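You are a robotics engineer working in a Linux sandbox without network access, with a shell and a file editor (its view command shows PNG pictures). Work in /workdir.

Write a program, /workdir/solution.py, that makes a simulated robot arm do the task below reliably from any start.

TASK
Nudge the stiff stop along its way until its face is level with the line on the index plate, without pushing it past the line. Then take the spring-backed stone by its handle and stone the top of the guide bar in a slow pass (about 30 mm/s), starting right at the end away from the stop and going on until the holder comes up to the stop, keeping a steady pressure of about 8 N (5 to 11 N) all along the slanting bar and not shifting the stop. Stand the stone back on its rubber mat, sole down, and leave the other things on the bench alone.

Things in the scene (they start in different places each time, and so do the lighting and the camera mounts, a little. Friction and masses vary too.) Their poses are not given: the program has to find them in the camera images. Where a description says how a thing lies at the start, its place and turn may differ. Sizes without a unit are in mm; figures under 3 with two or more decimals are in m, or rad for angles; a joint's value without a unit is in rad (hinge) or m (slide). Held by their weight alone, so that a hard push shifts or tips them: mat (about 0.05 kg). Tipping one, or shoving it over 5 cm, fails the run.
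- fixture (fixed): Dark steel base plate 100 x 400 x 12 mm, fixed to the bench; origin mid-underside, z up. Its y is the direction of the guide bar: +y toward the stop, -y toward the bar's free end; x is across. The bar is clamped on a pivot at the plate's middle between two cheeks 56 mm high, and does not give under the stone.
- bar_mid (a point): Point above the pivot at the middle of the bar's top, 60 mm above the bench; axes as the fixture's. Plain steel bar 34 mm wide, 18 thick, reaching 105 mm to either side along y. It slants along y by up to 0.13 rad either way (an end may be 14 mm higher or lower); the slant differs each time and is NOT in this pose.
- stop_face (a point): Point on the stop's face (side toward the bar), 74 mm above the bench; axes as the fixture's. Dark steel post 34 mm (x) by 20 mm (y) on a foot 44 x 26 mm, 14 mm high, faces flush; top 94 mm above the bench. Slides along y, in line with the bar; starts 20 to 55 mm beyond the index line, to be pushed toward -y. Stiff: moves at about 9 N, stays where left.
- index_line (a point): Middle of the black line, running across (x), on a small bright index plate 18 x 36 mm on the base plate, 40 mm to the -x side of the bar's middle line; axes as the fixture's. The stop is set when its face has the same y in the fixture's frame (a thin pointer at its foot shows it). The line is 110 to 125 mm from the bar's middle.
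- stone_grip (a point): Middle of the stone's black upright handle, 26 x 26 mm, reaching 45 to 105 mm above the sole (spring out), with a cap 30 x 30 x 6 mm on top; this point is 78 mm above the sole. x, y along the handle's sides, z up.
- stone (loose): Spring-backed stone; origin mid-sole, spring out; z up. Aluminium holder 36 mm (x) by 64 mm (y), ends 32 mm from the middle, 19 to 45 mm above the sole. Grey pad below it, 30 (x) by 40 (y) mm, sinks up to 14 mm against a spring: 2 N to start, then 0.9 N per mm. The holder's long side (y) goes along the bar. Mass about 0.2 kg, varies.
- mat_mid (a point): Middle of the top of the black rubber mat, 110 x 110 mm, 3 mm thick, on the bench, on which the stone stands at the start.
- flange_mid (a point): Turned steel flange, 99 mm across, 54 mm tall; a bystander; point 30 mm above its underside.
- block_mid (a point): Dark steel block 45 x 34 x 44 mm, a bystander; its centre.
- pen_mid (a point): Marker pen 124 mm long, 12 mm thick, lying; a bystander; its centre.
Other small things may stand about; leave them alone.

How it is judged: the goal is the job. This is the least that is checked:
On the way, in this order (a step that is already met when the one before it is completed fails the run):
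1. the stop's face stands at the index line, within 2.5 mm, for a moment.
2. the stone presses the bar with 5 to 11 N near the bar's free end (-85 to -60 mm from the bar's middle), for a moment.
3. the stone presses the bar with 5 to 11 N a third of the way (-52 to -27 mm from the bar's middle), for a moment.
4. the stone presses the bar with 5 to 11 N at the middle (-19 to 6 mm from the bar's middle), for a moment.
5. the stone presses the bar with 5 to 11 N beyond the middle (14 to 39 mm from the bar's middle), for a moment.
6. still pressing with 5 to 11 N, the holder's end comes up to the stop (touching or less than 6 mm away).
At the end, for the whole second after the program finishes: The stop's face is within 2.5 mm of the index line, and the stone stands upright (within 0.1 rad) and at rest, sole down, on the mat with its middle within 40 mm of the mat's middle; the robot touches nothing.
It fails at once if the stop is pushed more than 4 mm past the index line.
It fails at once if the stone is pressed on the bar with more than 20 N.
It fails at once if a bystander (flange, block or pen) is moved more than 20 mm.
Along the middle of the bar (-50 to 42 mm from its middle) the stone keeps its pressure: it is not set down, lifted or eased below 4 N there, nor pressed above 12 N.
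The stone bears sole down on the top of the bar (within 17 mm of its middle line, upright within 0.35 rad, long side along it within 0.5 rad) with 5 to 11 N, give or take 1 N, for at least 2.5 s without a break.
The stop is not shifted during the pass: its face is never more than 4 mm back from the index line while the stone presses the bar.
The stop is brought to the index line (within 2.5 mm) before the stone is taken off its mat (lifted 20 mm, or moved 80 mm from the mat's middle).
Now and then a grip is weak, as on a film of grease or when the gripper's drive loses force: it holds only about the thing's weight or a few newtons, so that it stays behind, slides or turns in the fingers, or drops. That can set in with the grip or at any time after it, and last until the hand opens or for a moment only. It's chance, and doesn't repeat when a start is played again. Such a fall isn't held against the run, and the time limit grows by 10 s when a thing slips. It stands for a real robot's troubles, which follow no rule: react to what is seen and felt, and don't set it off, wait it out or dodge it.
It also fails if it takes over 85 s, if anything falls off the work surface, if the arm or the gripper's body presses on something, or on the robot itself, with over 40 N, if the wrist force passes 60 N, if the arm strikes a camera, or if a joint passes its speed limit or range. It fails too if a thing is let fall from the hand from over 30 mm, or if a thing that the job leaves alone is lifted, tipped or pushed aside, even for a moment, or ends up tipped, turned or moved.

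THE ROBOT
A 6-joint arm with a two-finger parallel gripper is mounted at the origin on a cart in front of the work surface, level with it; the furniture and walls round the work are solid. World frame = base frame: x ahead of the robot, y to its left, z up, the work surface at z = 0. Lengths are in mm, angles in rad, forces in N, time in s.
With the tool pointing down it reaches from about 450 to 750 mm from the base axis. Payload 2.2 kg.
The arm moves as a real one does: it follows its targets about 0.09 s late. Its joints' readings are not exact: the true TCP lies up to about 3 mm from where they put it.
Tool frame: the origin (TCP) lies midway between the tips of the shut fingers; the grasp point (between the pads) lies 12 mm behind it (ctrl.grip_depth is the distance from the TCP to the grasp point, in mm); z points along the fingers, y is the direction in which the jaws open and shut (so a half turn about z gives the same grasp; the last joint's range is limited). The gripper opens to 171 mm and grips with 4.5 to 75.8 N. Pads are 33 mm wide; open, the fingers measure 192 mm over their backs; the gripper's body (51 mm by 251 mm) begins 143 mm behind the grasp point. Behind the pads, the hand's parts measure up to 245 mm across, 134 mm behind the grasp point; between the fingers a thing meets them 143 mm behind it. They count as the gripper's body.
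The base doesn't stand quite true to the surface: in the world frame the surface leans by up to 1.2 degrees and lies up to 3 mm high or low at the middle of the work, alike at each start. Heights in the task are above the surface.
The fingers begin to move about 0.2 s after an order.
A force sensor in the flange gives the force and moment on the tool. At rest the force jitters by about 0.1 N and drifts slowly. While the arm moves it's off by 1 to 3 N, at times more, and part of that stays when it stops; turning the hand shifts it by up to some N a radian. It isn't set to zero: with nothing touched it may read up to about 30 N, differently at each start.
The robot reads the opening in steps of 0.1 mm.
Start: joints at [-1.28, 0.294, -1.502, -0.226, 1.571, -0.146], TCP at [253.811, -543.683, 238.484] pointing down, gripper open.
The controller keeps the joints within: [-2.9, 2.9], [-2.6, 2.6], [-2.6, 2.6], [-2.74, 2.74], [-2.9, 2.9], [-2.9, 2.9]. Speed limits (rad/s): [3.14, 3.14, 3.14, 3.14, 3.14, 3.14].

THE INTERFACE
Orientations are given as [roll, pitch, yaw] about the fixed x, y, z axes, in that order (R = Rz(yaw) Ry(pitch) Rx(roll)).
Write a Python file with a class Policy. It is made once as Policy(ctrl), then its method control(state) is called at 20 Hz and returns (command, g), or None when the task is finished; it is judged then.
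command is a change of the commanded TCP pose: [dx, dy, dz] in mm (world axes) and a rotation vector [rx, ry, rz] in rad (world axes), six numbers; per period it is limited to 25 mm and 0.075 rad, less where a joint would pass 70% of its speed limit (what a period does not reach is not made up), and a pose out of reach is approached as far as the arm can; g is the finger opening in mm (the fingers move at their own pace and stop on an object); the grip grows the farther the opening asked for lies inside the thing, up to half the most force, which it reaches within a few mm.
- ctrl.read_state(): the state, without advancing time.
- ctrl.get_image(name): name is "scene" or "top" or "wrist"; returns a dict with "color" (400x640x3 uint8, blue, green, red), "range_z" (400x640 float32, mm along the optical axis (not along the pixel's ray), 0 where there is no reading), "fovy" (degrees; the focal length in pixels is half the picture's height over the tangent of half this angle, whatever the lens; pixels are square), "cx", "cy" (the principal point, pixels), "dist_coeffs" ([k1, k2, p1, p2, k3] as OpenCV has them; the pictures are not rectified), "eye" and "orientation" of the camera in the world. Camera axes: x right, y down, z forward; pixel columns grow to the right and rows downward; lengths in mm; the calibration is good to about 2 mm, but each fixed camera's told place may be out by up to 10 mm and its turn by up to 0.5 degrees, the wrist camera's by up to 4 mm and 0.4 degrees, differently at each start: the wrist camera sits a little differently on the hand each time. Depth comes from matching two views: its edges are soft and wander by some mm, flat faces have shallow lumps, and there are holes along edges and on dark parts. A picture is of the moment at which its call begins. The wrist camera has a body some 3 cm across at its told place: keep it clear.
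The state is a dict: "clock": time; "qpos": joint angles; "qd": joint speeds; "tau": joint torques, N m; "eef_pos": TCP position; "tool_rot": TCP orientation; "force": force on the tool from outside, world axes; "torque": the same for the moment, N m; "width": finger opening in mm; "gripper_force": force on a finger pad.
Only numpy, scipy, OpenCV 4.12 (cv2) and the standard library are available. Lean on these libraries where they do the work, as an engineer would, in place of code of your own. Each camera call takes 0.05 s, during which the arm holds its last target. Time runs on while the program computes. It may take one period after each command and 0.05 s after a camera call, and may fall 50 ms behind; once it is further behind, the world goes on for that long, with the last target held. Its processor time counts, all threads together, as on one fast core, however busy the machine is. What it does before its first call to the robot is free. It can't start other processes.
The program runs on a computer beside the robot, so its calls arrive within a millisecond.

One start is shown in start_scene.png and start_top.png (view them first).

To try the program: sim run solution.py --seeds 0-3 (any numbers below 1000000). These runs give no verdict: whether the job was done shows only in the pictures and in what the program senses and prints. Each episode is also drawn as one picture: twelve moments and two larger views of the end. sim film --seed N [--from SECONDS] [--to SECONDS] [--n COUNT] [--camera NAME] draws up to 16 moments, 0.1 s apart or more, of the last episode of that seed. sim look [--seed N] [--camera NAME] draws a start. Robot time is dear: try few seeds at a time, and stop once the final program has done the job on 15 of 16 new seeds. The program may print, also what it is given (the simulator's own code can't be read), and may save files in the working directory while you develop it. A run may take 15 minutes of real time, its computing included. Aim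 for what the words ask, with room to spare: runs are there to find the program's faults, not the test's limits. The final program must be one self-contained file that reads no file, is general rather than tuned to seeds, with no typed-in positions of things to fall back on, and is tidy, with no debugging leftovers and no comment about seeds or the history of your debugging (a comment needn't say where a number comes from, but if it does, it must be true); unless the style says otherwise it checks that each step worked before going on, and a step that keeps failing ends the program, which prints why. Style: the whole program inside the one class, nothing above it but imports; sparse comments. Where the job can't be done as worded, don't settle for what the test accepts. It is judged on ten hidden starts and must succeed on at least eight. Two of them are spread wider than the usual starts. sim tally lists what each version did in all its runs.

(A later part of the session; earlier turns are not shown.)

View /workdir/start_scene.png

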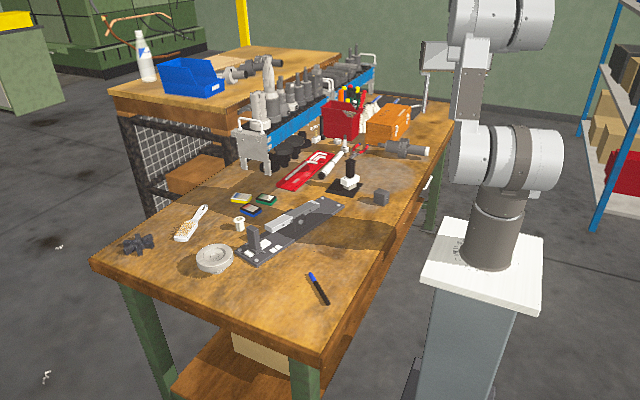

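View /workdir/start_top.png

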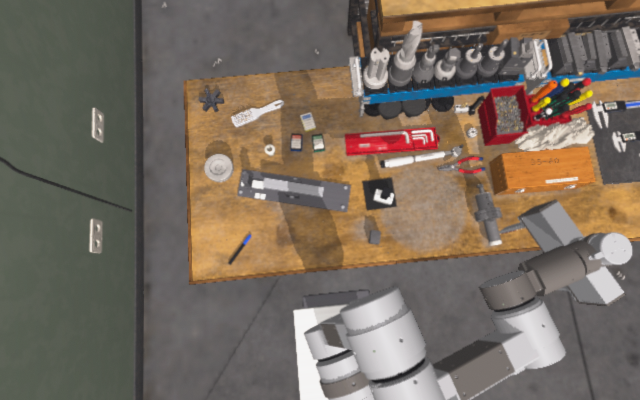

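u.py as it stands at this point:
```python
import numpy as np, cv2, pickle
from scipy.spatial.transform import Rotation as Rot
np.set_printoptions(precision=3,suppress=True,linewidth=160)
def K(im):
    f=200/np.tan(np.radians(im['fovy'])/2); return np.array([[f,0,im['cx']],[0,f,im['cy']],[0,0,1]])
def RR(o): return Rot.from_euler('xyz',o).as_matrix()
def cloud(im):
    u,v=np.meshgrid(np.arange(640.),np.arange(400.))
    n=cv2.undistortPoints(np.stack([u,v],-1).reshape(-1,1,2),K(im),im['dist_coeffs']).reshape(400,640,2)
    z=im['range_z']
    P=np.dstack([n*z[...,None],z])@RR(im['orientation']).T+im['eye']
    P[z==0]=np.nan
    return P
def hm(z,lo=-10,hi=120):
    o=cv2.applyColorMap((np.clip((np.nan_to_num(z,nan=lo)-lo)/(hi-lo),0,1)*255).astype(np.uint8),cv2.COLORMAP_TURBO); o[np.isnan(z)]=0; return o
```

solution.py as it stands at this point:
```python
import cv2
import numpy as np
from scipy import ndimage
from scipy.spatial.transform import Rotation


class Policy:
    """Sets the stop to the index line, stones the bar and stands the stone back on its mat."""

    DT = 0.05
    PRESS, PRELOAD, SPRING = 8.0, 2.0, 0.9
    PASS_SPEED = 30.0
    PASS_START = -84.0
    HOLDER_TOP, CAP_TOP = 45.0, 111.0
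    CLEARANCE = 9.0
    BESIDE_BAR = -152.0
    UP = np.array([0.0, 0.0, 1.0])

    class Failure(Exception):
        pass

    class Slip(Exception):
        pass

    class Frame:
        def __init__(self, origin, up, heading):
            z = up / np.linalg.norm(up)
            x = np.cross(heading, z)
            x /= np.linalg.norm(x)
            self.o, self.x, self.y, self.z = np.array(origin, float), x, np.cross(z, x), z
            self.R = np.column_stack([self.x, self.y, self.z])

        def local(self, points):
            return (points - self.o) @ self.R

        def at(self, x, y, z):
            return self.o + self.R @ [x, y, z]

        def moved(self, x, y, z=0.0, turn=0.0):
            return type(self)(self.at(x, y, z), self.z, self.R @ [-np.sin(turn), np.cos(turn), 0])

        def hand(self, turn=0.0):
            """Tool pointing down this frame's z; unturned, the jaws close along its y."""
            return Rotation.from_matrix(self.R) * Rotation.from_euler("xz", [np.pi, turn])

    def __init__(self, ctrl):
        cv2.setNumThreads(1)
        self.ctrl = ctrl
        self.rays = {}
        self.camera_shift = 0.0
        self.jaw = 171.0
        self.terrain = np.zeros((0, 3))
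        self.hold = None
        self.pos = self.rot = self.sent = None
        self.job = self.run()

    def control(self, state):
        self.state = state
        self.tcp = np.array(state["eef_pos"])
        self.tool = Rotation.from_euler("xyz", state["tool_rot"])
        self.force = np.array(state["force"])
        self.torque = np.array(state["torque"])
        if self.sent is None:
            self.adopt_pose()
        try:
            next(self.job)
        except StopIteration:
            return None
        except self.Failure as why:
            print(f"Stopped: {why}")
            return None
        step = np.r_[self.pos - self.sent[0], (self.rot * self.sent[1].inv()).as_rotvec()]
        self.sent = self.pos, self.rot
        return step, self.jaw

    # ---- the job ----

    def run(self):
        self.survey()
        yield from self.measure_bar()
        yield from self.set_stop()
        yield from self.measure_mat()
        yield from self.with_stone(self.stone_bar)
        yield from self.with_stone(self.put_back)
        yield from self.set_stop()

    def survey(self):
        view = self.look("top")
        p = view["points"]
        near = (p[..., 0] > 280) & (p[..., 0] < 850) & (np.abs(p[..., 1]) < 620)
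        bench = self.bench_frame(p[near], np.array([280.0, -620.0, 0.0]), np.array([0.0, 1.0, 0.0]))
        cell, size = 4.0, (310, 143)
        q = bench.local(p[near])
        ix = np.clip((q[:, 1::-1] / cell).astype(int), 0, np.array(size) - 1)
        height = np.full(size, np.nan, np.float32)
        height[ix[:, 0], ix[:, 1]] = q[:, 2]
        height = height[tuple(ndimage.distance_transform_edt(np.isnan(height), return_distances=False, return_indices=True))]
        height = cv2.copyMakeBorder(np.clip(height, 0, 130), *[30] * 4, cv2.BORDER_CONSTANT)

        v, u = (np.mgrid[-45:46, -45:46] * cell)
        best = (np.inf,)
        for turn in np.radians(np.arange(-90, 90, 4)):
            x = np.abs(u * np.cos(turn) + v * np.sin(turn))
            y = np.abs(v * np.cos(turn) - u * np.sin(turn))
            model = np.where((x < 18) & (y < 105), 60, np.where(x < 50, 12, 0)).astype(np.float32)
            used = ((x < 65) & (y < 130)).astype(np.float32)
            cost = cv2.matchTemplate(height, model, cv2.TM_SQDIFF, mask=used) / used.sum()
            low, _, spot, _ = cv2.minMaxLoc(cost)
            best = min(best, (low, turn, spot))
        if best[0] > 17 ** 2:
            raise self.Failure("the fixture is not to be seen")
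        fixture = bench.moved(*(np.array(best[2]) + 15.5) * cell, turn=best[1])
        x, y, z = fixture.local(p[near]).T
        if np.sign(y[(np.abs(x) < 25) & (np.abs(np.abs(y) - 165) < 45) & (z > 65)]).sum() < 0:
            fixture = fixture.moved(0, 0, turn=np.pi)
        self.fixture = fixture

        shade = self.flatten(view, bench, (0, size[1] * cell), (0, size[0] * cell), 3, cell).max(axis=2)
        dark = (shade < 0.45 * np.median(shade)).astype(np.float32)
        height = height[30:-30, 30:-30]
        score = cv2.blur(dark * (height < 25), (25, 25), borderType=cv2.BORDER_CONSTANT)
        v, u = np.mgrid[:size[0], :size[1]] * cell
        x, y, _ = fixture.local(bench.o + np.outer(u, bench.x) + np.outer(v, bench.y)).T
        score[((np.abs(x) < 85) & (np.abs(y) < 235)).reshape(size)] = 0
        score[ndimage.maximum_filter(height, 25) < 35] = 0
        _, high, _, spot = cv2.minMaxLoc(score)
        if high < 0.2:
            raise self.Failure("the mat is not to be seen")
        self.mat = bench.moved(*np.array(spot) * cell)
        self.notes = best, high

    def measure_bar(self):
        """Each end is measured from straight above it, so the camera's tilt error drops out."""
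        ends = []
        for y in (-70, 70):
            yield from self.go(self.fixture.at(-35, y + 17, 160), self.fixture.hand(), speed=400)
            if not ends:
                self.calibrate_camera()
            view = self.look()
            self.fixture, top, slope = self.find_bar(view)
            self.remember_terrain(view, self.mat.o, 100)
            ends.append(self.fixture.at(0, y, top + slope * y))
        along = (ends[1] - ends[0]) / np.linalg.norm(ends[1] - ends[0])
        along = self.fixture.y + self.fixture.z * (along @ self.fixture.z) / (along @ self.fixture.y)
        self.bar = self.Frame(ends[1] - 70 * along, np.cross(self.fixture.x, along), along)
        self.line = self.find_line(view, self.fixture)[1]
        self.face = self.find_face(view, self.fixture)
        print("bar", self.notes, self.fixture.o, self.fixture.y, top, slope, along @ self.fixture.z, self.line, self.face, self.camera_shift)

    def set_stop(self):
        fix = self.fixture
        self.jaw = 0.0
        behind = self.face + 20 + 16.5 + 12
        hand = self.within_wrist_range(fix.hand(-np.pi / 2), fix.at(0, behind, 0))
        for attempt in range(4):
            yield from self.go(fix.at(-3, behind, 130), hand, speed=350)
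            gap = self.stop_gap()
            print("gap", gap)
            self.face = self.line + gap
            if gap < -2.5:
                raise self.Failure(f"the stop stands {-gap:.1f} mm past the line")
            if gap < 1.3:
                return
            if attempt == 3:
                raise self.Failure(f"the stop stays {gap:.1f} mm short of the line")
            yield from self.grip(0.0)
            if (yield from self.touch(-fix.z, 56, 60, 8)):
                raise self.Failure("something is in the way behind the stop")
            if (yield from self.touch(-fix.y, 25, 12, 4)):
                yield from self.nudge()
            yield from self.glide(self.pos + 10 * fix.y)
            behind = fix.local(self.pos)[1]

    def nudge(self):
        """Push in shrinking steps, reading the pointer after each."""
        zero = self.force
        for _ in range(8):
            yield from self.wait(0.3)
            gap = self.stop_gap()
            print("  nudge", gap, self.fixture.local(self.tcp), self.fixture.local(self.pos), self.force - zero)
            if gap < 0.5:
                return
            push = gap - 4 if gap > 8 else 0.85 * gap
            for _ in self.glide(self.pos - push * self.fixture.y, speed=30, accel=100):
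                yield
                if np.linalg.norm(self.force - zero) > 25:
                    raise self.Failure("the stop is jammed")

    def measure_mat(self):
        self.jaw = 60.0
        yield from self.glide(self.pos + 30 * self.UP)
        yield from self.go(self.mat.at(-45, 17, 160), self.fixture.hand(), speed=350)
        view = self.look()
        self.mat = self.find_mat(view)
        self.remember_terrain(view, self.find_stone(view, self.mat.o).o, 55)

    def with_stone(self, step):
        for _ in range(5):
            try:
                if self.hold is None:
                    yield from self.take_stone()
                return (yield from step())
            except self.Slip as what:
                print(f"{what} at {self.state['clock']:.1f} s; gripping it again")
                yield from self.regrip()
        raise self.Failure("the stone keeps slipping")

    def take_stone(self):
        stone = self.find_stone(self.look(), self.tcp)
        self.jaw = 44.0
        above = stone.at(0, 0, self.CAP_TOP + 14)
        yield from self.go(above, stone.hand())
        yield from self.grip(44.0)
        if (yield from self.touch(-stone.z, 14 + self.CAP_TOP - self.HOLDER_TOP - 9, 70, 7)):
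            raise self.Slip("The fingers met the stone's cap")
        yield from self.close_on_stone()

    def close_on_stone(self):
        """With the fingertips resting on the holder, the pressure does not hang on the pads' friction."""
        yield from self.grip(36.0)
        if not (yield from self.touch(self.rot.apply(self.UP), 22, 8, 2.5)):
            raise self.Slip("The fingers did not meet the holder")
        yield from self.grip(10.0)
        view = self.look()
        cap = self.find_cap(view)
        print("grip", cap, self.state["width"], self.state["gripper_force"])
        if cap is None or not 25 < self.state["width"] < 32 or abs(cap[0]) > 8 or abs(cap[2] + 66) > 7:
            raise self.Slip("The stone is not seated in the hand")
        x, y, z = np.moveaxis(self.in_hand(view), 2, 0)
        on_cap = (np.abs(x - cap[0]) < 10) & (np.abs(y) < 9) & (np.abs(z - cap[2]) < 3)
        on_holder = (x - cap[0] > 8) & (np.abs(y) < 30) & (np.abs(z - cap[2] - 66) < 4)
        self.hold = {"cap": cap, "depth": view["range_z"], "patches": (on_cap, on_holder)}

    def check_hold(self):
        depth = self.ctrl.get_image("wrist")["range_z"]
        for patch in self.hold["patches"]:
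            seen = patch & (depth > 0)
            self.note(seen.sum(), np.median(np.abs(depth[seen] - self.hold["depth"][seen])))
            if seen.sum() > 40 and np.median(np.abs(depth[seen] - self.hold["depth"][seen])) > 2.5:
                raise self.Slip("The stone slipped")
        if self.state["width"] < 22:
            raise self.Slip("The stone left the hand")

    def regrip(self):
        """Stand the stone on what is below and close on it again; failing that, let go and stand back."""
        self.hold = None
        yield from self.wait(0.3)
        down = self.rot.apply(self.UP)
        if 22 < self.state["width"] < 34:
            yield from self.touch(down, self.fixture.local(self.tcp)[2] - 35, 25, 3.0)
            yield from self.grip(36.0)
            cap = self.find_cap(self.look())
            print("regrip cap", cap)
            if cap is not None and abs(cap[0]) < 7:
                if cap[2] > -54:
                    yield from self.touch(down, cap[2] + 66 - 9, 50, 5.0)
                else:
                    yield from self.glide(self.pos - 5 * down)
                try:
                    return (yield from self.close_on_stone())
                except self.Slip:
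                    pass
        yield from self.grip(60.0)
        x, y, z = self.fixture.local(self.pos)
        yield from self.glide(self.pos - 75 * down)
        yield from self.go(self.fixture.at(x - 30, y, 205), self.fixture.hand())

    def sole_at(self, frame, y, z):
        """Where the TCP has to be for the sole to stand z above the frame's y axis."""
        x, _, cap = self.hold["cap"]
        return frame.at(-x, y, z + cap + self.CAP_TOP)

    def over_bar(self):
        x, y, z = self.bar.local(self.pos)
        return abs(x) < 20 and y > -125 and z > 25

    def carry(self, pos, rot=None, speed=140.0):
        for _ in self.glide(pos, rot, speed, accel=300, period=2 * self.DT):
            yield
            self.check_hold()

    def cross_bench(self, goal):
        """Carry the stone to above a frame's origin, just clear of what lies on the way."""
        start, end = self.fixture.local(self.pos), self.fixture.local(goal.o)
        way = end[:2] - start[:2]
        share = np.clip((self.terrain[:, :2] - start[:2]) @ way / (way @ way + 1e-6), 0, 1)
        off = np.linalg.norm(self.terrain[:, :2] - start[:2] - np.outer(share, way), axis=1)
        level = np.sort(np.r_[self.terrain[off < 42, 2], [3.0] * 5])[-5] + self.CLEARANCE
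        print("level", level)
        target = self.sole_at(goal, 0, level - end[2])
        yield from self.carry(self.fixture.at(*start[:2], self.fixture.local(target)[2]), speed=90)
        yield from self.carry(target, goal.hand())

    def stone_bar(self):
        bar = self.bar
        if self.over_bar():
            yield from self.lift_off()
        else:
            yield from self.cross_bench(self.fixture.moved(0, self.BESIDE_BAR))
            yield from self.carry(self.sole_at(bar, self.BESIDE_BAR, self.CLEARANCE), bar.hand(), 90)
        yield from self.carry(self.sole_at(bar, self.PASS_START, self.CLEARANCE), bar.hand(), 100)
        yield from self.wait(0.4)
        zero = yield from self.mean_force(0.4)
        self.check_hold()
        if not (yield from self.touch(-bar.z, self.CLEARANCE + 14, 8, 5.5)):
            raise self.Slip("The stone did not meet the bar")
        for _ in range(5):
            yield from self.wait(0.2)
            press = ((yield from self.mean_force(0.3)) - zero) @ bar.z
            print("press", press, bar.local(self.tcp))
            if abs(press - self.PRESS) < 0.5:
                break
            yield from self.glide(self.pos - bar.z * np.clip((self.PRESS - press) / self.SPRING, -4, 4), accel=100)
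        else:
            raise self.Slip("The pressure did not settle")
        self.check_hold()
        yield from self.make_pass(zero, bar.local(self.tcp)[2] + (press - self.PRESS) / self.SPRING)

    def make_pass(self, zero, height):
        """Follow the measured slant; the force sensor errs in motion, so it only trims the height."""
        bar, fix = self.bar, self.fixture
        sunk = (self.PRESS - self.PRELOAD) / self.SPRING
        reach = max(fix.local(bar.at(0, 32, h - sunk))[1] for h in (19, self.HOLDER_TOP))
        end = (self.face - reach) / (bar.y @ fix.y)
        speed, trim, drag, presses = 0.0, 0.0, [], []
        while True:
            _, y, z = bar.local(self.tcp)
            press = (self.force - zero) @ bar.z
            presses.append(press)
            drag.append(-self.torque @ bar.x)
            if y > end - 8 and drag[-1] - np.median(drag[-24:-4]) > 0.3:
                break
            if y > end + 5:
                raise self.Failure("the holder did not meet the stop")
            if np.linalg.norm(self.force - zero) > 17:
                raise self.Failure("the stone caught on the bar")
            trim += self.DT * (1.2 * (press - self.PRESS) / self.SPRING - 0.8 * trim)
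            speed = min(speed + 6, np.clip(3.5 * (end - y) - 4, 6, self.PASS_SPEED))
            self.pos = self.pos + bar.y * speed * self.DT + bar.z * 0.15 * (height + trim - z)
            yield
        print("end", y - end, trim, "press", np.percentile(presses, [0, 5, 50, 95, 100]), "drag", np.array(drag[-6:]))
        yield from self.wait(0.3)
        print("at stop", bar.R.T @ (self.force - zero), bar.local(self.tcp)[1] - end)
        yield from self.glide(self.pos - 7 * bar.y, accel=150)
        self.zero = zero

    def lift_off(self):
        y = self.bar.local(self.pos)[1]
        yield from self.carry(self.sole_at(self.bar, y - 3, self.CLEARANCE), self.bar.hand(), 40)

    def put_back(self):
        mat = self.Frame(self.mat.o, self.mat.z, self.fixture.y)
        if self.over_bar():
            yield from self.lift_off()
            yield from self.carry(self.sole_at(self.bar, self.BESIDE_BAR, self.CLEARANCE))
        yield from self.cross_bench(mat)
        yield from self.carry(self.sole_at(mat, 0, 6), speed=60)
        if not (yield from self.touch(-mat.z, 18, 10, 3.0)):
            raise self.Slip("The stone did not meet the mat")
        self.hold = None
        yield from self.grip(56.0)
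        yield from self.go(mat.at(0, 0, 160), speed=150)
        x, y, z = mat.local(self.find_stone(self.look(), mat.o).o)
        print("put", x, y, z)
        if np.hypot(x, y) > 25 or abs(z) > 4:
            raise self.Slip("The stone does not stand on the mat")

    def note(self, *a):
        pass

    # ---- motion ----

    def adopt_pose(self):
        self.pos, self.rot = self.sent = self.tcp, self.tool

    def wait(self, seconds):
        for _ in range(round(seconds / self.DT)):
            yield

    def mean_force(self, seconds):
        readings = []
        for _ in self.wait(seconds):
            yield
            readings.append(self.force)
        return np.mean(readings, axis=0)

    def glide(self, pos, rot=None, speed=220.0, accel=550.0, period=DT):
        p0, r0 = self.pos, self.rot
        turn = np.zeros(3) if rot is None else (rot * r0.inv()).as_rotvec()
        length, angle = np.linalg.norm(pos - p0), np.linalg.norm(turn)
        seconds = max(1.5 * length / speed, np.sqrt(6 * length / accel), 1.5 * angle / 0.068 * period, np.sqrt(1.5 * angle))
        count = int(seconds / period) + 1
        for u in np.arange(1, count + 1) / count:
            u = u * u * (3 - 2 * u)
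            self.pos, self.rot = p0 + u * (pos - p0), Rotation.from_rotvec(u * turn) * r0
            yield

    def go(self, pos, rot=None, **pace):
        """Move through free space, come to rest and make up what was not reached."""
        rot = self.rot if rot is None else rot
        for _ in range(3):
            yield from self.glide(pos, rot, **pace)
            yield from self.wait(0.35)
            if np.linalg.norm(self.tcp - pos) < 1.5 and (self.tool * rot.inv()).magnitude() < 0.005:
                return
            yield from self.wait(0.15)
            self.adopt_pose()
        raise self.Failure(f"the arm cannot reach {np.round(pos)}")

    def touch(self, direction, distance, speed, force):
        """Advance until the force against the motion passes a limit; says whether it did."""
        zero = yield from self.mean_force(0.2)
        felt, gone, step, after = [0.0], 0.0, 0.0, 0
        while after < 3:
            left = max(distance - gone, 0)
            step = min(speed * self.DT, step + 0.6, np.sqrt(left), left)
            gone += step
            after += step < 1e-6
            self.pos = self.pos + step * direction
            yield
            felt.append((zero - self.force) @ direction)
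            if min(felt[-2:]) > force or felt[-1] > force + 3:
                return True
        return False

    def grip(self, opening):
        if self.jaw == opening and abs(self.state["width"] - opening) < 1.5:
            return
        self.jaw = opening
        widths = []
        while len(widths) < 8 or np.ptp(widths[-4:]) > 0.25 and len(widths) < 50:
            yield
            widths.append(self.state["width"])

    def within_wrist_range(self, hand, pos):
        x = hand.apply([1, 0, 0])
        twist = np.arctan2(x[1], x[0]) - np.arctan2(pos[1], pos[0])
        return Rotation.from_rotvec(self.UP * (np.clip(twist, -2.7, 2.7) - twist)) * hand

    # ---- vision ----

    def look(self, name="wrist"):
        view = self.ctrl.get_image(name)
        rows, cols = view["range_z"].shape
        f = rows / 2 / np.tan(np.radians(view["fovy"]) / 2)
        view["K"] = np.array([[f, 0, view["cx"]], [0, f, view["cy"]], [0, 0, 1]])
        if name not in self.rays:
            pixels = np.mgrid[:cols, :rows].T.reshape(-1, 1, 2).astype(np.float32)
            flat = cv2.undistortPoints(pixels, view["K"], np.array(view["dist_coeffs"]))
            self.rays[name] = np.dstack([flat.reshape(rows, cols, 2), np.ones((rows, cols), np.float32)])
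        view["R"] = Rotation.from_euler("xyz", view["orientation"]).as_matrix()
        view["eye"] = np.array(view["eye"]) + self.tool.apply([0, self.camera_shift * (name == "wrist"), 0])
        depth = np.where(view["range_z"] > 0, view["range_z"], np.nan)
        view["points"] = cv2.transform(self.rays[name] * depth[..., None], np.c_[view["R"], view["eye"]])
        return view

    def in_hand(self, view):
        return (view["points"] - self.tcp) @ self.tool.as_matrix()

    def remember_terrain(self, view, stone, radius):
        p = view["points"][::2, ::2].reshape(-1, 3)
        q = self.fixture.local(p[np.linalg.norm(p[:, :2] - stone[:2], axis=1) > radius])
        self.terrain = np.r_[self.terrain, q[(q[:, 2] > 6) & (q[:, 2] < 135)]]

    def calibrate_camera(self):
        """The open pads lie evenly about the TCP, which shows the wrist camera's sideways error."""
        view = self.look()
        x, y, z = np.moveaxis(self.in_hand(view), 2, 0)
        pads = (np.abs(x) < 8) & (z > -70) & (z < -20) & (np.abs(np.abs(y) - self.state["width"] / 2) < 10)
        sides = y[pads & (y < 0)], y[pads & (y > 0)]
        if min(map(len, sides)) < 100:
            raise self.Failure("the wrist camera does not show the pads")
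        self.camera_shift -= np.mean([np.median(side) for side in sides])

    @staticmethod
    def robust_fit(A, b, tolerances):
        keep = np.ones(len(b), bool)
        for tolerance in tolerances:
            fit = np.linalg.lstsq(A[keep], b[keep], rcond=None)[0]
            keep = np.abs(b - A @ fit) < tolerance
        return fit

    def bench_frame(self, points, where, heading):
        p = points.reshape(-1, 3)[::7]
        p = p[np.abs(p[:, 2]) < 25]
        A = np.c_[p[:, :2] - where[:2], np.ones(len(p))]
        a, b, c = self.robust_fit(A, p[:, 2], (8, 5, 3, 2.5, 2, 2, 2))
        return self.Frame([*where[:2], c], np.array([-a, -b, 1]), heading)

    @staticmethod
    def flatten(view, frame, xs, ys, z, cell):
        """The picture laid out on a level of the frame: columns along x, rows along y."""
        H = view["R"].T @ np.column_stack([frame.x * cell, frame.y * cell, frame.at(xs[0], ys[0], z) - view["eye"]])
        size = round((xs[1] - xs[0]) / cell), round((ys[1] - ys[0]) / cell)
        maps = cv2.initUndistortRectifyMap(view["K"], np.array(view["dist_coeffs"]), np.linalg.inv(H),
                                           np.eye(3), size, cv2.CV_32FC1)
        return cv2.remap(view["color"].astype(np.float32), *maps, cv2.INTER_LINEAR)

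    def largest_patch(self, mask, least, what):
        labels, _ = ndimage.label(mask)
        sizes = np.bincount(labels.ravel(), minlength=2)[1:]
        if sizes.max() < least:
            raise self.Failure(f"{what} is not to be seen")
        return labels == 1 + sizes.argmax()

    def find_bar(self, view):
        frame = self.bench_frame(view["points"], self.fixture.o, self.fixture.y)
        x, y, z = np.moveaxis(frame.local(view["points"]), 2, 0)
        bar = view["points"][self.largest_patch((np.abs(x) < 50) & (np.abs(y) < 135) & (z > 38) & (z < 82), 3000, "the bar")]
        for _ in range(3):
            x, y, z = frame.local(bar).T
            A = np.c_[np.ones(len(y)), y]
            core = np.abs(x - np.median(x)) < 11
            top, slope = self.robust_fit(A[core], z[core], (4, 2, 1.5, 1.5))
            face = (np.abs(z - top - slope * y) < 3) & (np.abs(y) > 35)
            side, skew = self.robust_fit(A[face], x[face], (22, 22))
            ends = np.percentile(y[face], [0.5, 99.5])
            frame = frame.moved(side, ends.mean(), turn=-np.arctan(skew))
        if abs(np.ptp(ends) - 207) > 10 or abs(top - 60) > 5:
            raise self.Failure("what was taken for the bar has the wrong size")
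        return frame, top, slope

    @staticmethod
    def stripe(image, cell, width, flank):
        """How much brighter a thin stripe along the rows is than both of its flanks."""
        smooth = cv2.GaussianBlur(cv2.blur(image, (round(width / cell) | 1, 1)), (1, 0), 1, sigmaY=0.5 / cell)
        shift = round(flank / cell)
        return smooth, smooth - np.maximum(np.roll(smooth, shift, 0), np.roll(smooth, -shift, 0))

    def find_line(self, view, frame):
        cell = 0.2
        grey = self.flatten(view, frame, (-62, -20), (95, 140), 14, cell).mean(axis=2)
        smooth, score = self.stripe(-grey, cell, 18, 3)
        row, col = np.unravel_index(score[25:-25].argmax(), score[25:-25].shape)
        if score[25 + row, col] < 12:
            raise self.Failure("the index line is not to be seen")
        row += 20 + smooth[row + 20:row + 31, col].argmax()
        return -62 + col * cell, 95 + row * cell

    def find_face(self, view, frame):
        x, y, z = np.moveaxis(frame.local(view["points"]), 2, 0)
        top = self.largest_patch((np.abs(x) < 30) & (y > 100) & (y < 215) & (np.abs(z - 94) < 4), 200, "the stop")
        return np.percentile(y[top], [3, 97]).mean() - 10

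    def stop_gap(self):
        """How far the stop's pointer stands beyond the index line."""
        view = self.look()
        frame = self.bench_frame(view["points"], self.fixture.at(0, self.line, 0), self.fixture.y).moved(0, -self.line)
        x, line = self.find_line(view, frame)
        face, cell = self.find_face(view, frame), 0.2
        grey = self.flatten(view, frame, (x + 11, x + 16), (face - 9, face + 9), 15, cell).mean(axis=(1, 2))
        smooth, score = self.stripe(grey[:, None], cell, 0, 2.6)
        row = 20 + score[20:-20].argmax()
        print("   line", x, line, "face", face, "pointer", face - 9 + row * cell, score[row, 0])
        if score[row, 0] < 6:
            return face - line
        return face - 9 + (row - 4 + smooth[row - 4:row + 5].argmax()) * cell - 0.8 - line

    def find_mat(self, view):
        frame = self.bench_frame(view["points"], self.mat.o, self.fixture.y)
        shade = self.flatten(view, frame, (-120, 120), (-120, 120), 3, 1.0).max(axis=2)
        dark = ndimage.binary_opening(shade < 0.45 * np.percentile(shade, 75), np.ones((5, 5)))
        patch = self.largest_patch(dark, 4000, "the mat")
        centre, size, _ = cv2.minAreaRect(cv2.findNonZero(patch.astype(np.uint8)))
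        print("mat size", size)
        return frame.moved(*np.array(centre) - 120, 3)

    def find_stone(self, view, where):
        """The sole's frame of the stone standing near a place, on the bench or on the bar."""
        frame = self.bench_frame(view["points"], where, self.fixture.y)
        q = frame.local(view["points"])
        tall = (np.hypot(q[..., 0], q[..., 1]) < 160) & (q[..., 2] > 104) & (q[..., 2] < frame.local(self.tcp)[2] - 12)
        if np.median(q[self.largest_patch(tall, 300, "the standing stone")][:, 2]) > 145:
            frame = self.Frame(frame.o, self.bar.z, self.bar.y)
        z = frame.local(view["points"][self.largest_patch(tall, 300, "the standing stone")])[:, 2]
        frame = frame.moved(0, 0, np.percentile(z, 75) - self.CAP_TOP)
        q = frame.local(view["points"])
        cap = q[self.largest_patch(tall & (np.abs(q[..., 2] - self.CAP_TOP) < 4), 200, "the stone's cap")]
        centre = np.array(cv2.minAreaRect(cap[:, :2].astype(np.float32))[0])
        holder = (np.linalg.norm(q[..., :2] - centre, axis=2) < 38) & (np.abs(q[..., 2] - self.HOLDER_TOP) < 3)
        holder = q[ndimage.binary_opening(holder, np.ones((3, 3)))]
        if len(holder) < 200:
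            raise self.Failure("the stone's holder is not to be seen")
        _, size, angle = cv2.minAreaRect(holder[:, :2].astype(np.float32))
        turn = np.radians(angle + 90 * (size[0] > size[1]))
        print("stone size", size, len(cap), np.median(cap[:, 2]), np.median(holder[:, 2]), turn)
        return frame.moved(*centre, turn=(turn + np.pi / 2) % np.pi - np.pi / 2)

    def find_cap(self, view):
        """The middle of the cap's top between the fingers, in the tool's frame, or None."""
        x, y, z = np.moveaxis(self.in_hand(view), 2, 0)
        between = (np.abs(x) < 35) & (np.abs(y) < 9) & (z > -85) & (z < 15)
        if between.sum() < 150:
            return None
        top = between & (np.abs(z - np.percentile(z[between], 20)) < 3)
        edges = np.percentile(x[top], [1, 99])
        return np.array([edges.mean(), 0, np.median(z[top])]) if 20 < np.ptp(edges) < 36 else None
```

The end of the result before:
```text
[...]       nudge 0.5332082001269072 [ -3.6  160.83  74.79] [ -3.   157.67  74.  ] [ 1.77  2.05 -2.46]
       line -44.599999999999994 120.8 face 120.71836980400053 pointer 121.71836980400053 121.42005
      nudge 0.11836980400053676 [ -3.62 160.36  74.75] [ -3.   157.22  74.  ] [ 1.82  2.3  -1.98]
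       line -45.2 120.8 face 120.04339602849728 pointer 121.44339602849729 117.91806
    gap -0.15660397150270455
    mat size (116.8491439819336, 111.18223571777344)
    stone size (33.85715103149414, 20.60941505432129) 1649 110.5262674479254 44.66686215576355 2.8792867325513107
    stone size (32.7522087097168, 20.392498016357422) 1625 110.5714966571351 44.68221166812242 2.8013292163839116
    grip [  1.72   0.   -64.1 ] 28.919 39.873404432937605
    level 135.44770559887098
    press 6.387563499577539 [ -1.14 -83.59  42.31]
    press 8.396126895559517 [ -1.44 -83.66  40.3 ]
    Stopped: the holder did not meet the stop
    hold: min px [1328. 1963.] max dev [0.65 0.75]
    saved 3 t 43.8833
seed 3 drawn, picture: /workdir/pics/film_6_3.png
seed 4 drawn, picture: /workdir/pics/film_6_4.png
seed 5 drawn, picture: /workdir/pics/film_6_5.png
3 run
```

```bash
cd /workdir; cat > t3.py <<'E'
from u import *
import solution
rows=[]
for r in (5,4,3):
    log,ims,fr=pickle.load(open(f'd/r{r}.pkl','rb'))
    P=solution.Policy(None);o,R=fr['fixture'];P.fixture=P.Frame(o,R[:,2],R[:,1])
    for n,wh,st,w in ims:
        if wh=='measure_mat': rows.append(np.hstack([w['color'],hm(cloud(w)[...,2],-10,160)]))
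        if n=='wrist':
            p=cloud(w);f=P.bench_frame(p,o,R[:,1]);x,y,z=f.local(p).reshape(-1,3).T
            m=(abs(x)<10)&(abs(y)<98)&(z>40)&(z<78)
            if m.sum()>1500: print(r,wh,'%.1f'%st['clock'],P.robust_fit(np.c_[np.ones(m.sum()),y[m]],z[m],(3,2,1,1))*[1,1000],np.ptp(y[m]))
cv2.imwrite('m.png',np.vstack(rows))
E
python3 t3.py
```

View /workdir/m.png

```text
5 measure_bar/calibrate_camera 4.5 [ 60.065 -18.695] 195.91779136740638
5 measure_bar 4.5 [ 60.042 -18.927] 195.88458936258576
5 measure_bar 6.3 [ 60.045 -16.664] 195.80772574745455
5 set_stop/stop_gap 8.4 [ 60.401 -23.659] 41.61902957536993
5 set_stop/nudge/stop_gap 11.7 [ 60.468 -23.97 ] 40.00054297044138
5 set_stop/nudge/stop_gap 13.9 [ 59.988 -16.964] 77.49539614552366
5 set_stop/nudge/stop_gap 14.8 [ 59.96  -17.019] 81.4475099012653
5 set_stop/nudge/stop_gap 15.4 [ 59.961 -16.852] 82.18207668870191
5 set_stop/stop_gap 16.9 [ 59.953 -16.634] 87.82589634726898
5 set_stop/stop_gap 60.8 [ 59.877 -16.575] 81.58666345996879
4 measure_bar/calibrate_camera 4.3 [ 60.36  -18.759] 195.9433834516534
4 measure_bar 4.3 [ 60.263 -18.201] 195.9276973863202
4 measure_bar 6.0 [ 60.301 -16.825] 195.9515751839657
4 set_stop/stop_gap 8.1 [ 60.199 -16.575] 45.58244054327678
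4 set_stop/nudge/stop_gap 11.3 [ 60.071 -15.748] 44.61662215684497
4 set_stop/nudge/stop_gap 13.1 [ 60.17  -16.052] 71.34274598337817
4 set_stop/nudge/stop_gap 13.9 [ 60.184 -15.401] 75.48506284277246
4 set_stop/stop_gap 15.5 [ 60.033 -14.293] 80.13769407359882
4 set_stop/stop_gap 53.2 [ 60.023 -13.578] 74.38114571048345
3 measure_bar/calibrate_camera 4.4 [ 60.136 -19.044] 195.9284754138435
3 measure_bar 4.4 [ 60.114 -19.052] 195.99636480706866
3 measure_bar 6.1 [ 60.166 -17.122] 195.88786323622443
3 set_stop/stop_gap 8.2 [ 59.736 -13.047] 49.68522918499609
3 set_stop/nudge/stop_gap 11.4 [ 59.745 -13.655] 48.6615857684023
3 set_stop/nudge/stop_gap 12.8 [ 59.991 -16.484] 65.26247014633522
3 set_stop/nudge/stop_gap 13.7 [ 59.873 -14.011] 69.27313900460257
3 set_stop/nudge/stop_gap 14.2 [ 59.92  -14.766] 69.65957362572422
3 set_stop/stop_gap 15.8 [ 60.043 -17.062] 74.49193692997036
```

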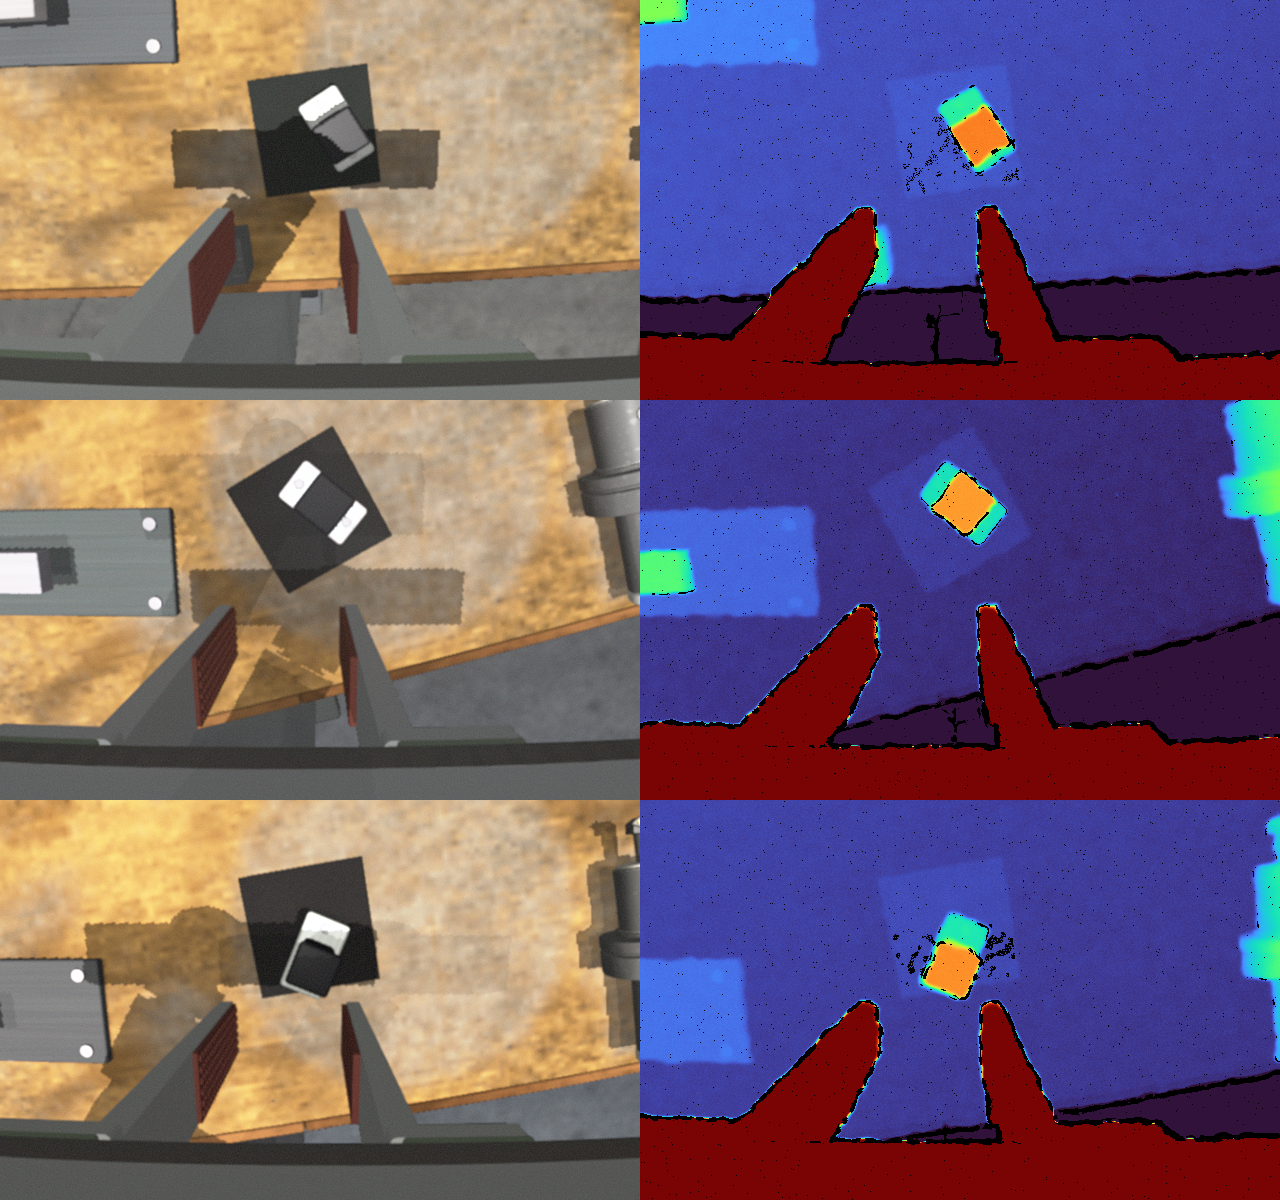

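```bash
cd /workdir; python3 - <<'E'
s=open('solution.py').read()
def cut(a,b,new):
    global s
    i=s.index(a); j=s.index(b,i) if b else len(s); s=s[:i]+new+s[j:]
def rep(a,b):
    global s
    assert s.count(a)==1,(a,s.count(a)); s=s.replace(a,b)
cut("    def find_mat(","    def find_stone(",'''    def find_mat(self, view):
        """The square whose rim is darkest inside against the outside."""
        frame, cell = self.bench_frame(view["points"], self.mat.o, self.fixture.y), 2.0
        shade = np.log(10 + self.flatten(view, frame, (-130, 130), (-130, 130), 3, cell).max(axis=2))
        v, u = np.mgrid[-43:44, -43:44] * cell
        best = (-np.inf,)
        for turn in np.radians(np.arange(0, 90, 3)):
            rim = np.maximum(np.abs(u * np.cos(turn) + v * np.sin(turn)), np.abs(v * np.cos(turn) - u * np.sin(turn))) - 55
            model = (np.sign(rim) * (np.abs(rim) < 5)).astype(np.float32)
            _, high, _, spot = cv2.minMaxLoc(cv2.matchTemplate(shade, model, cv2.TM_CCOEFF) / (model > 0).sum())
            best = max(best, (high, spot))
        print("mat", best)
        if best[0] < 0.3:
            raise self.Failure("the mat is not to be seen")
        return frame.moved(*(np.array(best[1]) + 43) * cell - 130, 3)

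''')
rep('''        p = view["points"][::2, ::2].reshape(-1, 3)
''','''        hand = cv2.dilate((self.in_hand(view)[..., 2] < 12).astype(np.uint8), np.ones((17, 17)))
        p = view["points"][hand == 0][::3]
''')
rep('''cv2.minAreaRect(holder[:, :2].astype(np.float32))
''','''cv2.minAreaRect(np.r_[holder[:, :2], 2 * centre - holder[:, :2]].astype(np.float32))
''')
rep('''        self.hold = {''','''        if (on_holder & (np.abs(y) > 23)).sum() < 60:
            raise self.Slip("The stone lies crosswise in the hand")
        print("  ends px", (on_holder & (np.abs(y) > 23)).sum())
        self.hold = {''')
open('solution.py','w').write(s)
E
mkdir -p top; cat > e2.py <<'E'
import pickle,os,time
class Policy:
    def __init__(s,c): s.c=c
    def control(s,st):
        pickle.dump(s.c.get_image('top'),open(f'top/{time.time_ns()}.pkl','wb')); print(time.time_ns()//10**6)
E
sim run e2.py --seeds 6-29 | grep -E "seed|^    1" | paste - - | awk '{print $2,$NF}' > top.txt
cat > t4.py <<'E'
from u import *
import solution,glob
T={int(b):a for a,b in map(str.split,open('top.txt'))}
L=[(T[min(T,key=lambda t:abs(t-int(f[4:-4])/1e6))],pickle.load(open(f,'rb'))) for f in sorted(glob.glob('top/*'))]
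L+=[(f'r{r}',pickle.load(open(f'd/r{r}.pkl','rb'))[1][0][3]) for r in (2,3,4,5)]
out=[]
for n,im in L:
    class C:
        def get_image(s,n): return dict(im)
    p=solution.Policy(C());p.tool=Rot.identity()
    try:p.survey()
    except Exception as e: print(n,e);continue
    x,y,z=p.fixture.local(cloud(im)).reshape(-1,3).T;m=(abs(x)<9)&(abs(y)<90)&(z>30)
    print(n,int(p.notes[0][0]),'%.2f'%p.notes[1],p.fixture.o[:2].round(),'%.2f'%np.arctan2(-p.fixture.y[0],p.fixture.y[1]),p.mat.o[:2].round(),np.polyfit(y[m],z[m],1))
    c=im['color'].copy()
    for q in (p.fixture.at(0,0,60),p.fixture.at(0,105,60),p.mat.o):
        uv=cv2.projectPoints(((q-im['eye'])@RR(im['orientation']))[None],np.zeros(3),np.zeros(3),K(im),im['dist_coeffs'])[0].ravel();cv2.circle(c,tuple(uv.round().astype(int)),3,(0,255,0),-1)
    c=c[110:290,160:480].copy();cv2.putText(c,n,(5,20),0,.7,(255,255,255),2);out.append(c)
while len(out)%4: out.append(out[0]*0)
cv2.imwrite('m.png',np.vstack([np.hstack(out[i:i+4]) for i in range(0,len(out),4)]))
E
python3 t4.py
```

View /workdir/m.png

```text
6: 149 0.56 [442. 138.] -0.17 [ 472. -332.] [-0.101 58.045]
9: 144 0.68 [602.  74.] 0.03 [ 460. -308.] [-0.123 59.846]
8: 159 0.71 [538. 154.] 0.03 [ 392. -204.] [-0.08 60.39]
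7: 121 0.59 [558. 178.] -0.17 [ 396. -356.] [-0.046 57.707]
10: 120 0.57 [558.  66.] -0.24 [ 460. -352.] [ 0.032 56.733]
13: 121 0.37 [582. 130.] -0.17 [ 520. -200.] [-0.116 59.648]
13: 122 0.64 [538. 166.] -0.31 [ 420. -188.] [ 0.039 57.814]
12: 112 0.65 [490.  26.] -0.24 [ 376. -272.] [-0.098 58.913]
14: 142 0.63 [502. -42.] 0.03 [ 392. -376.] [ 0.028 58.324]
16: 151 0.67 [602.  62.] -0.10 [ 404. -224.] [-0.049 56.862]
15: 134 0.63 [458. 122.] -0.24 [ 420. -292.] [ 0.01  59.558]
17: 135 0.62 [438.  -2.] -0.10 [ 524. -336.] [-0.099 59.784]
18: 138 0.71 [594. 134.] -0.31 [ 440. -272.] [ 0.084 58.085]
19: 127 0.59 [450.  -2.] -0.24 [ 504. -392.] [-0.011 58.419]
20: the mat is not to be seen
21: 139 0.58 [514. 118.] -0.31 [ 440. -180.] [ 0.085 59.939]
22: 130 0.65 [586.  94.] -0.03 [ 472. -400.] [ 0.018 58.399]
23: 142 0.62 [614. 134.] -0.24 [ 444. -276.] [-0.103 59.848]
24: 137 0.41 [606. 122.] -0.10 [ 376. -204.] [ 0.097 58.463]
26: 132 0.57 [486.  -2.] -0.03 [ 460. -320.] [ 0.151 59.994]
25: 128 0.56 [490. 110.] -0.17 [ 468. -244.] [-0.038 58.958]
27: 136 0.67 [518. 126.] -0.17 [ 412. -304.] [ 0.093 60.498]
28: 140 0.75 [490. 110.] -0.31 [ 440. -212.] [ 0.116 59.405]
29: 149 0.65 [554.   2.] -0.24 [ 376. -256.] [ 0.114 59.604]
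r2 118 0.71 [558. 118.] -0.24 [ 496. -212.] [-0.012 59.322]
r3 115 0.70 [470. 154.] -0.17 [ 468. -252.] [ 0.011 58.724]
r4 130 0.63 [490.  58.] -0.31 [ 436. -260.] [-0.037 57.535]
r5 146 0.66 [566. 118.] -0.03 [ 428. -196.] [-0.024 57.988]
```

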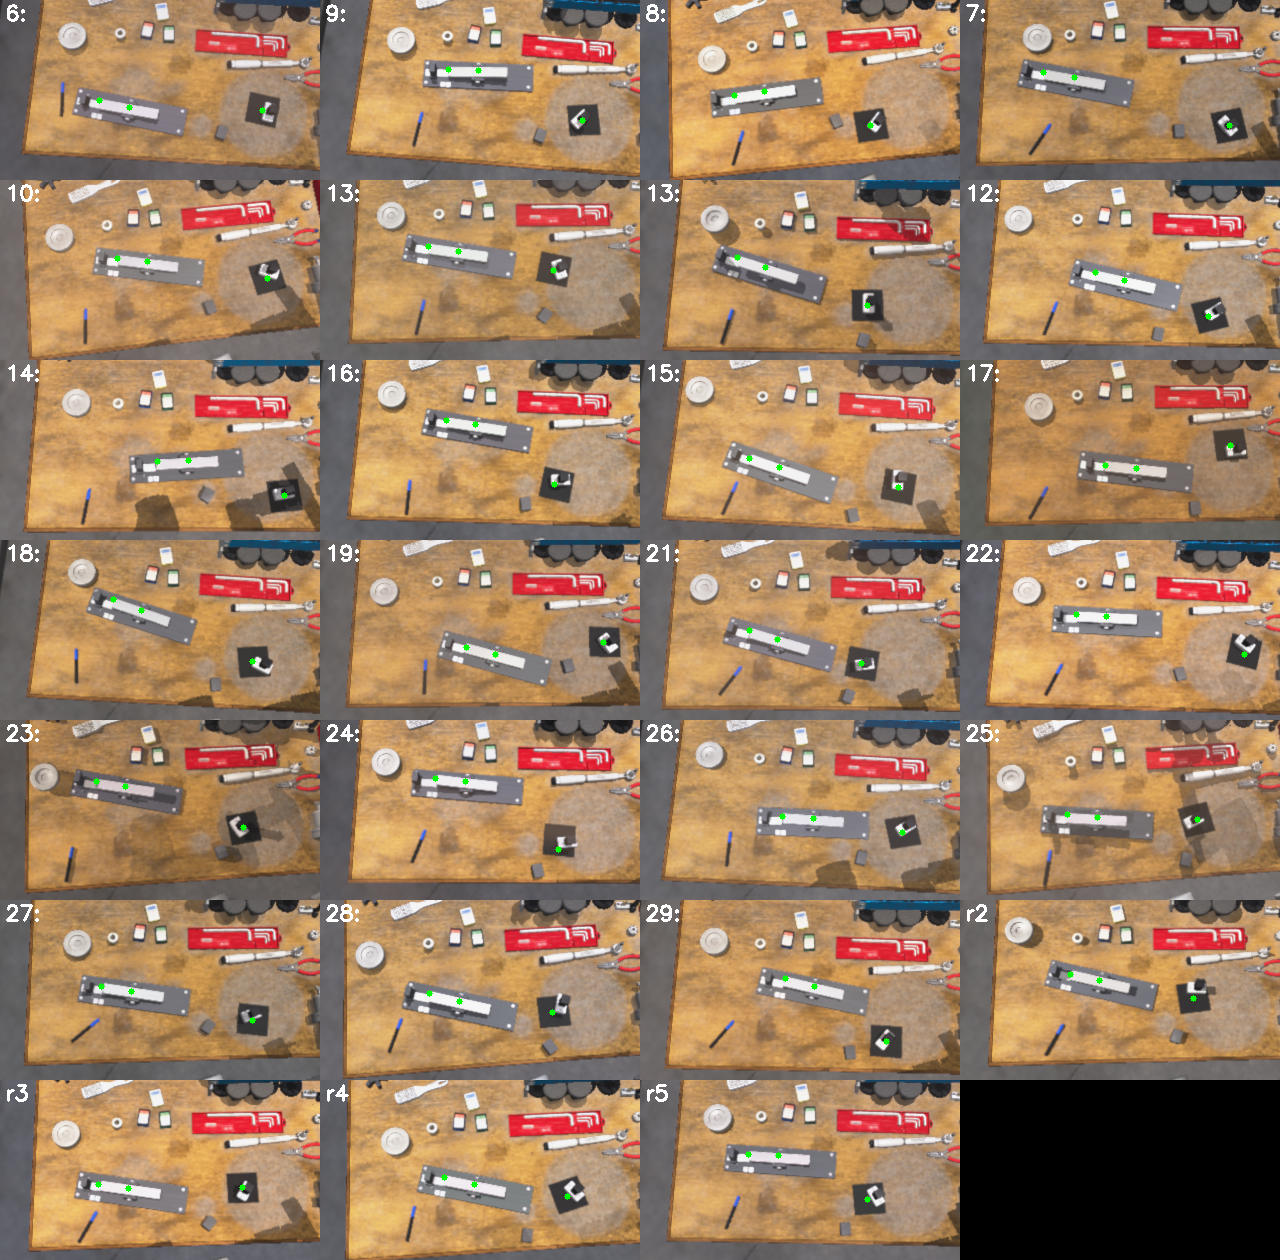

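```bash
cd /workdir; python3 - <<'E'
s=open('solution.py').read()
def cut(a,b,new):
    global s
    i=s.index(a); j=s.index(b,i) if b else len(s); s=s[:i]+new+s[j:]
def rep(a,b):
    global s
    assert s.count(a)==1,(a,s.count(a)); s=s.replace(a,b)
cut("    def find_mat(","    def find_stone(",'''    def mat_likeness(self, view, frame, xs, ys, cell):
        """For each place, how much darker a square of the mat's size is inside its rim than outside."""
        shade = np.log(10 + self.flatten(view, frame, xs, ys, 3, cell).max(axis=2))
        half = round(88 / cell)
        v, u = np.mgrid[-half:half + 1, -half:half + 1] * cell
        scores = []
        for turn in np.arange(0, np.pi / 2, cell / 40):
            rim = np.maximum(np.abs(u * np.cos(turn) + v * np.sin(turn)), np.abs(v * np.cos(turn) - u * np.sin(turn))) - 55
            outside, inside = (rim > 0) & (rim < 2.5 * cell), (rim <= 0) & (rim > -2.5 * cell)
            scores.append(cv2.filter2D(shade, -1, outside / outside.sum() - inside / inside.sum()))
        return np.max(scores, axis=0)

    def find_mat(self, view):
        frame = self.bench_frame(view["points"], self.mat.o, self.fixture.y)
        score = self.mat_likeness(view, frame, (-130, 130), (-130, 130), 2.0)
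        _, high, _, spot = cv2.minMaxLoc(score[40:-40, 40:-40])
        print("mat", high, spot)
        if high < 0.2:
            raise self.Failure("the mat is not to be seen")
        return frame.moved(*np.array(spot) * 2.0 - 50, 3)

''')
cut("        shade = self.flatten(view, bench","        v, u = np.mgrid[:size",'''        score = self.mat_likeness(view, bench, (0, size[1] * cell), (0, size[0] * cell), cell)
        height = height[30:-30, 30:-30]
''')
rep('''        score[ndimage.maximum_filter(height, 25) < 35] = 0
''','''        score[(ndimage.maximum_filter(height, 25) < 55) | (ndimage.uniform_filter(height, 35) > 28)] = 0
''')
rep("        if high < 0.2:\n            raise self.Failure(\"the mat is not to be seen\")\n        self.mat","        if high < 0.15:\n            raise self.Failure(\"the mat is not to be seen\")\n        self.mat")
rep("self.notes = best, high","self.notes = best, high, (score * (np.hypot(u - spot[0] * cell, v - spot[1] * cell) > 100)).max(), ndimage.uniform_filter(height, 35)[spot[::-1]], ndimage.maximum_filter(height, 25)[spot[::-1]]")
open('solution.py','w').write(s)
E
sed -i "s/'%.2f'%p.notes\[1\]/np.array(p.notes[1:])/" t4.py; python3 t4.py
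cat > kin.py <<'E'
from u import *
from scipy.optimize import least_squares
L=pickle.load(open('d/r5.pkl','rb'))[0][::5]+pickle.load(open('d/r4.pkl','rb'))[0][::5]
q=np.array([l['qpos'] for l in L]);p=np.array([l['eef_pos'] for l in L]);Z=np.array([RR(l['tool_rot'])[:,2] for l in L])
def fk(a,q,Z):
    t2=q[:,1];t3=t2-q[:,2];t4=t3+q[:,3]
    r=a[0]*np.sin(t2)+a[1]*np.sin(t3)+a[2]*np.sin(t4);z=a[3]+a[0]*np.cos(t2)+a[1]*np.cos(t3)+a[2]*np.cos(t4)
    c,s=np.cos(q[:,0]),np.sin(q[:,0]);return np.c_[r*c-a[4]*s,r*s+a[4]*c,z]+a[5]*Z
r=least_squares(lambda a:(fk(a,q,Z)-p).ravel(),[400,300,100,200,80,350]);print(r.x,r.fun.std())
for P in [(330,-190,160),(350,-170,48),(310,-100,205),(390,-120,160),(640,360,130),(660,400,130)]:
    s=least_squares(lambda u:fk(r.x,np.array([[u[0],u[1],u[2],np.pi/2-u[1]+u[2]]]),np.array([[0,0,-1.]]))[0]-P,[0,.3,-1.7]);print(P,s.x,s.cost)
E
python3 kin.py
```

```text
6: 149 [  0.536   0.214  11.709 115.826] [442. 138.] -0.17 [ 472. -332.] [-0.101 58.045]
9: 144 [  0.691   0.25   10.494 117.81 ] [602.  74.] 0.03 [ 460. -308.] [-0.123 59.846]
8: 159 [  0.742   0.324  11.772 115.519] [538. 154.] 0.03 [ 392. -204.] [-0.08 60.39]
7: 121 [  0.751   0.264  12.687 115.429] [558. 178.] -0.17 [ 396. -356.] [-0.046 57.707]
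10: 120 [  0.545   0.28   12.81  111.515] [558.  66.] -0.24 [ 464. -352.] [ 0.032 56.733]
13: 121 [  0.554   0.185  13.503 112.958] [582. 130.] -0.17 [ 524. -204.] [-0.116 59.648]
13: 122 [  0.75    0.181  11.967 116.619] [538. 166.] -0.31 [ 424. -188.] [ 0.039 57.814]
12: 112 [  0.701   0.288  11.106 115.48 ] [490.  26.] -0.24 [ 380. -276.] [-0.098 58.913]
14: 142 [  0.709   0.255  13.836 120.381] [502. -42.] 0.03 [ 392. -376.] [ 0.028 58.324]
16: 151 [  0.701   0.328  11.854 115.715] [602.  62.] -0.10 [ 404. -232.] [-0.049 56.862]
15: 134 [  0.542   0.226  13.966 116.901] [458. 122.] -0.24 [ 424. -292.] [ 0.01  59.558]
17: 135 [  0.517   0.133  12.003 117.976] [438.  -2.] -0.10 [ 524. -336.] [-0.099 59.784]
18: 138 [  0.624   0.251  13.31  116.98 ] [594. 134.] -0.31 [ 440. -276.] [ 0.084 58.085]
19: 127 [  0.703   0.248  12.185 116.323] [450.  -2.] -0.24 [ 504. -396.] [-0.011 58.419]
20: 124 [  0.362   0.216  12.945 116.591] [458. 126.] -0.10 [ 492. -352.] [-0.037 59.059]
21: 139 [  0.63    0.24   13.003 119.64 ] [514. 118.] -0.31 [ 440. -180.] [ 0.085 59.939]
22: 130 [  0.688   0.34   12.783 117.085] [586.  94.] -0.03 [ 484. -400.] [ 0.018 58.399]
23: 142 [  0.678   0.278  10.494 114.879] [614. 134.] -0.24 [ 444. -276.] [-0.103 59.848]
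24: 137 [  0.568   0.356  12.269 121.272] [606. 122.] -0.10 [ 408. -208.] [ 0.097 58.463]
26: 132 [  0.55    0.127  13.796 117.094] [486.  -2.] -0.03 [ 464. -324.] [ 0.151 59.994]
25: 128 [  0.52    0.232  13.239 115.63 ] [490. 110.] -0.17 [ 468. -240.] [-0.038 58.958]
27: 136 [  0.701   0.259  11.996 112.97 ] [518. 126.] -0.17 [ 416. -304.] [ 0.093 60.498]
28: 140 [  0.646   0.277  12.203 114.893] [490. 110.] -0.31 [ 440. -216.] [ 0.116 59.405]
29: 149 [  0.732   0.251  11.371 117.71 ] [554.   2.] -0.24 [ 376. -256.] [ 0.114 59.604]
r2 118 [  0.623   0.267  11.944 118.499] [558. 118.] -0.24 [ 500. -212.] [-0.012 59.322]
r3 115 [  0.779   0.306   9.585 112.602] [470. 154.] -0.17 [ 464. -252.] [ 0.011 58.724]
r4 130 [  0.684   0.195  12.086 117.321] [490.  58.] -0.31 [ 440. -264.] [-0.037 57.535]
r5 146 [  0.594   0.259  13.337 115.437] [566. 118.] -0.03 [ 428. -204.] [-0.024 57.988]
[314.66 287.18 222.44 319.22  87.45 317.57] 1.0385717807179248e-13
(330, -190, 160) [-0.754 -0.334 -2.41 ] 3.2311742677852644e-27
(350, -170, 48) [-0.679  0.146 -2.599] 5.040631857745012e-25
(310, -100, 205) [-0.584 -0.657 -2.388] 2.5243548967072378e-27
(390, -120, 160) [-0.514 -0.223 -2.338] 2.3526987637311456e-26
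(640, 360, 130) [ 0.393  0.829 -1.039] 8.607476664339149e-22
(660, 400, 130) [ 0.431  0.979 -0.758] 6.462348535570529e-27
```

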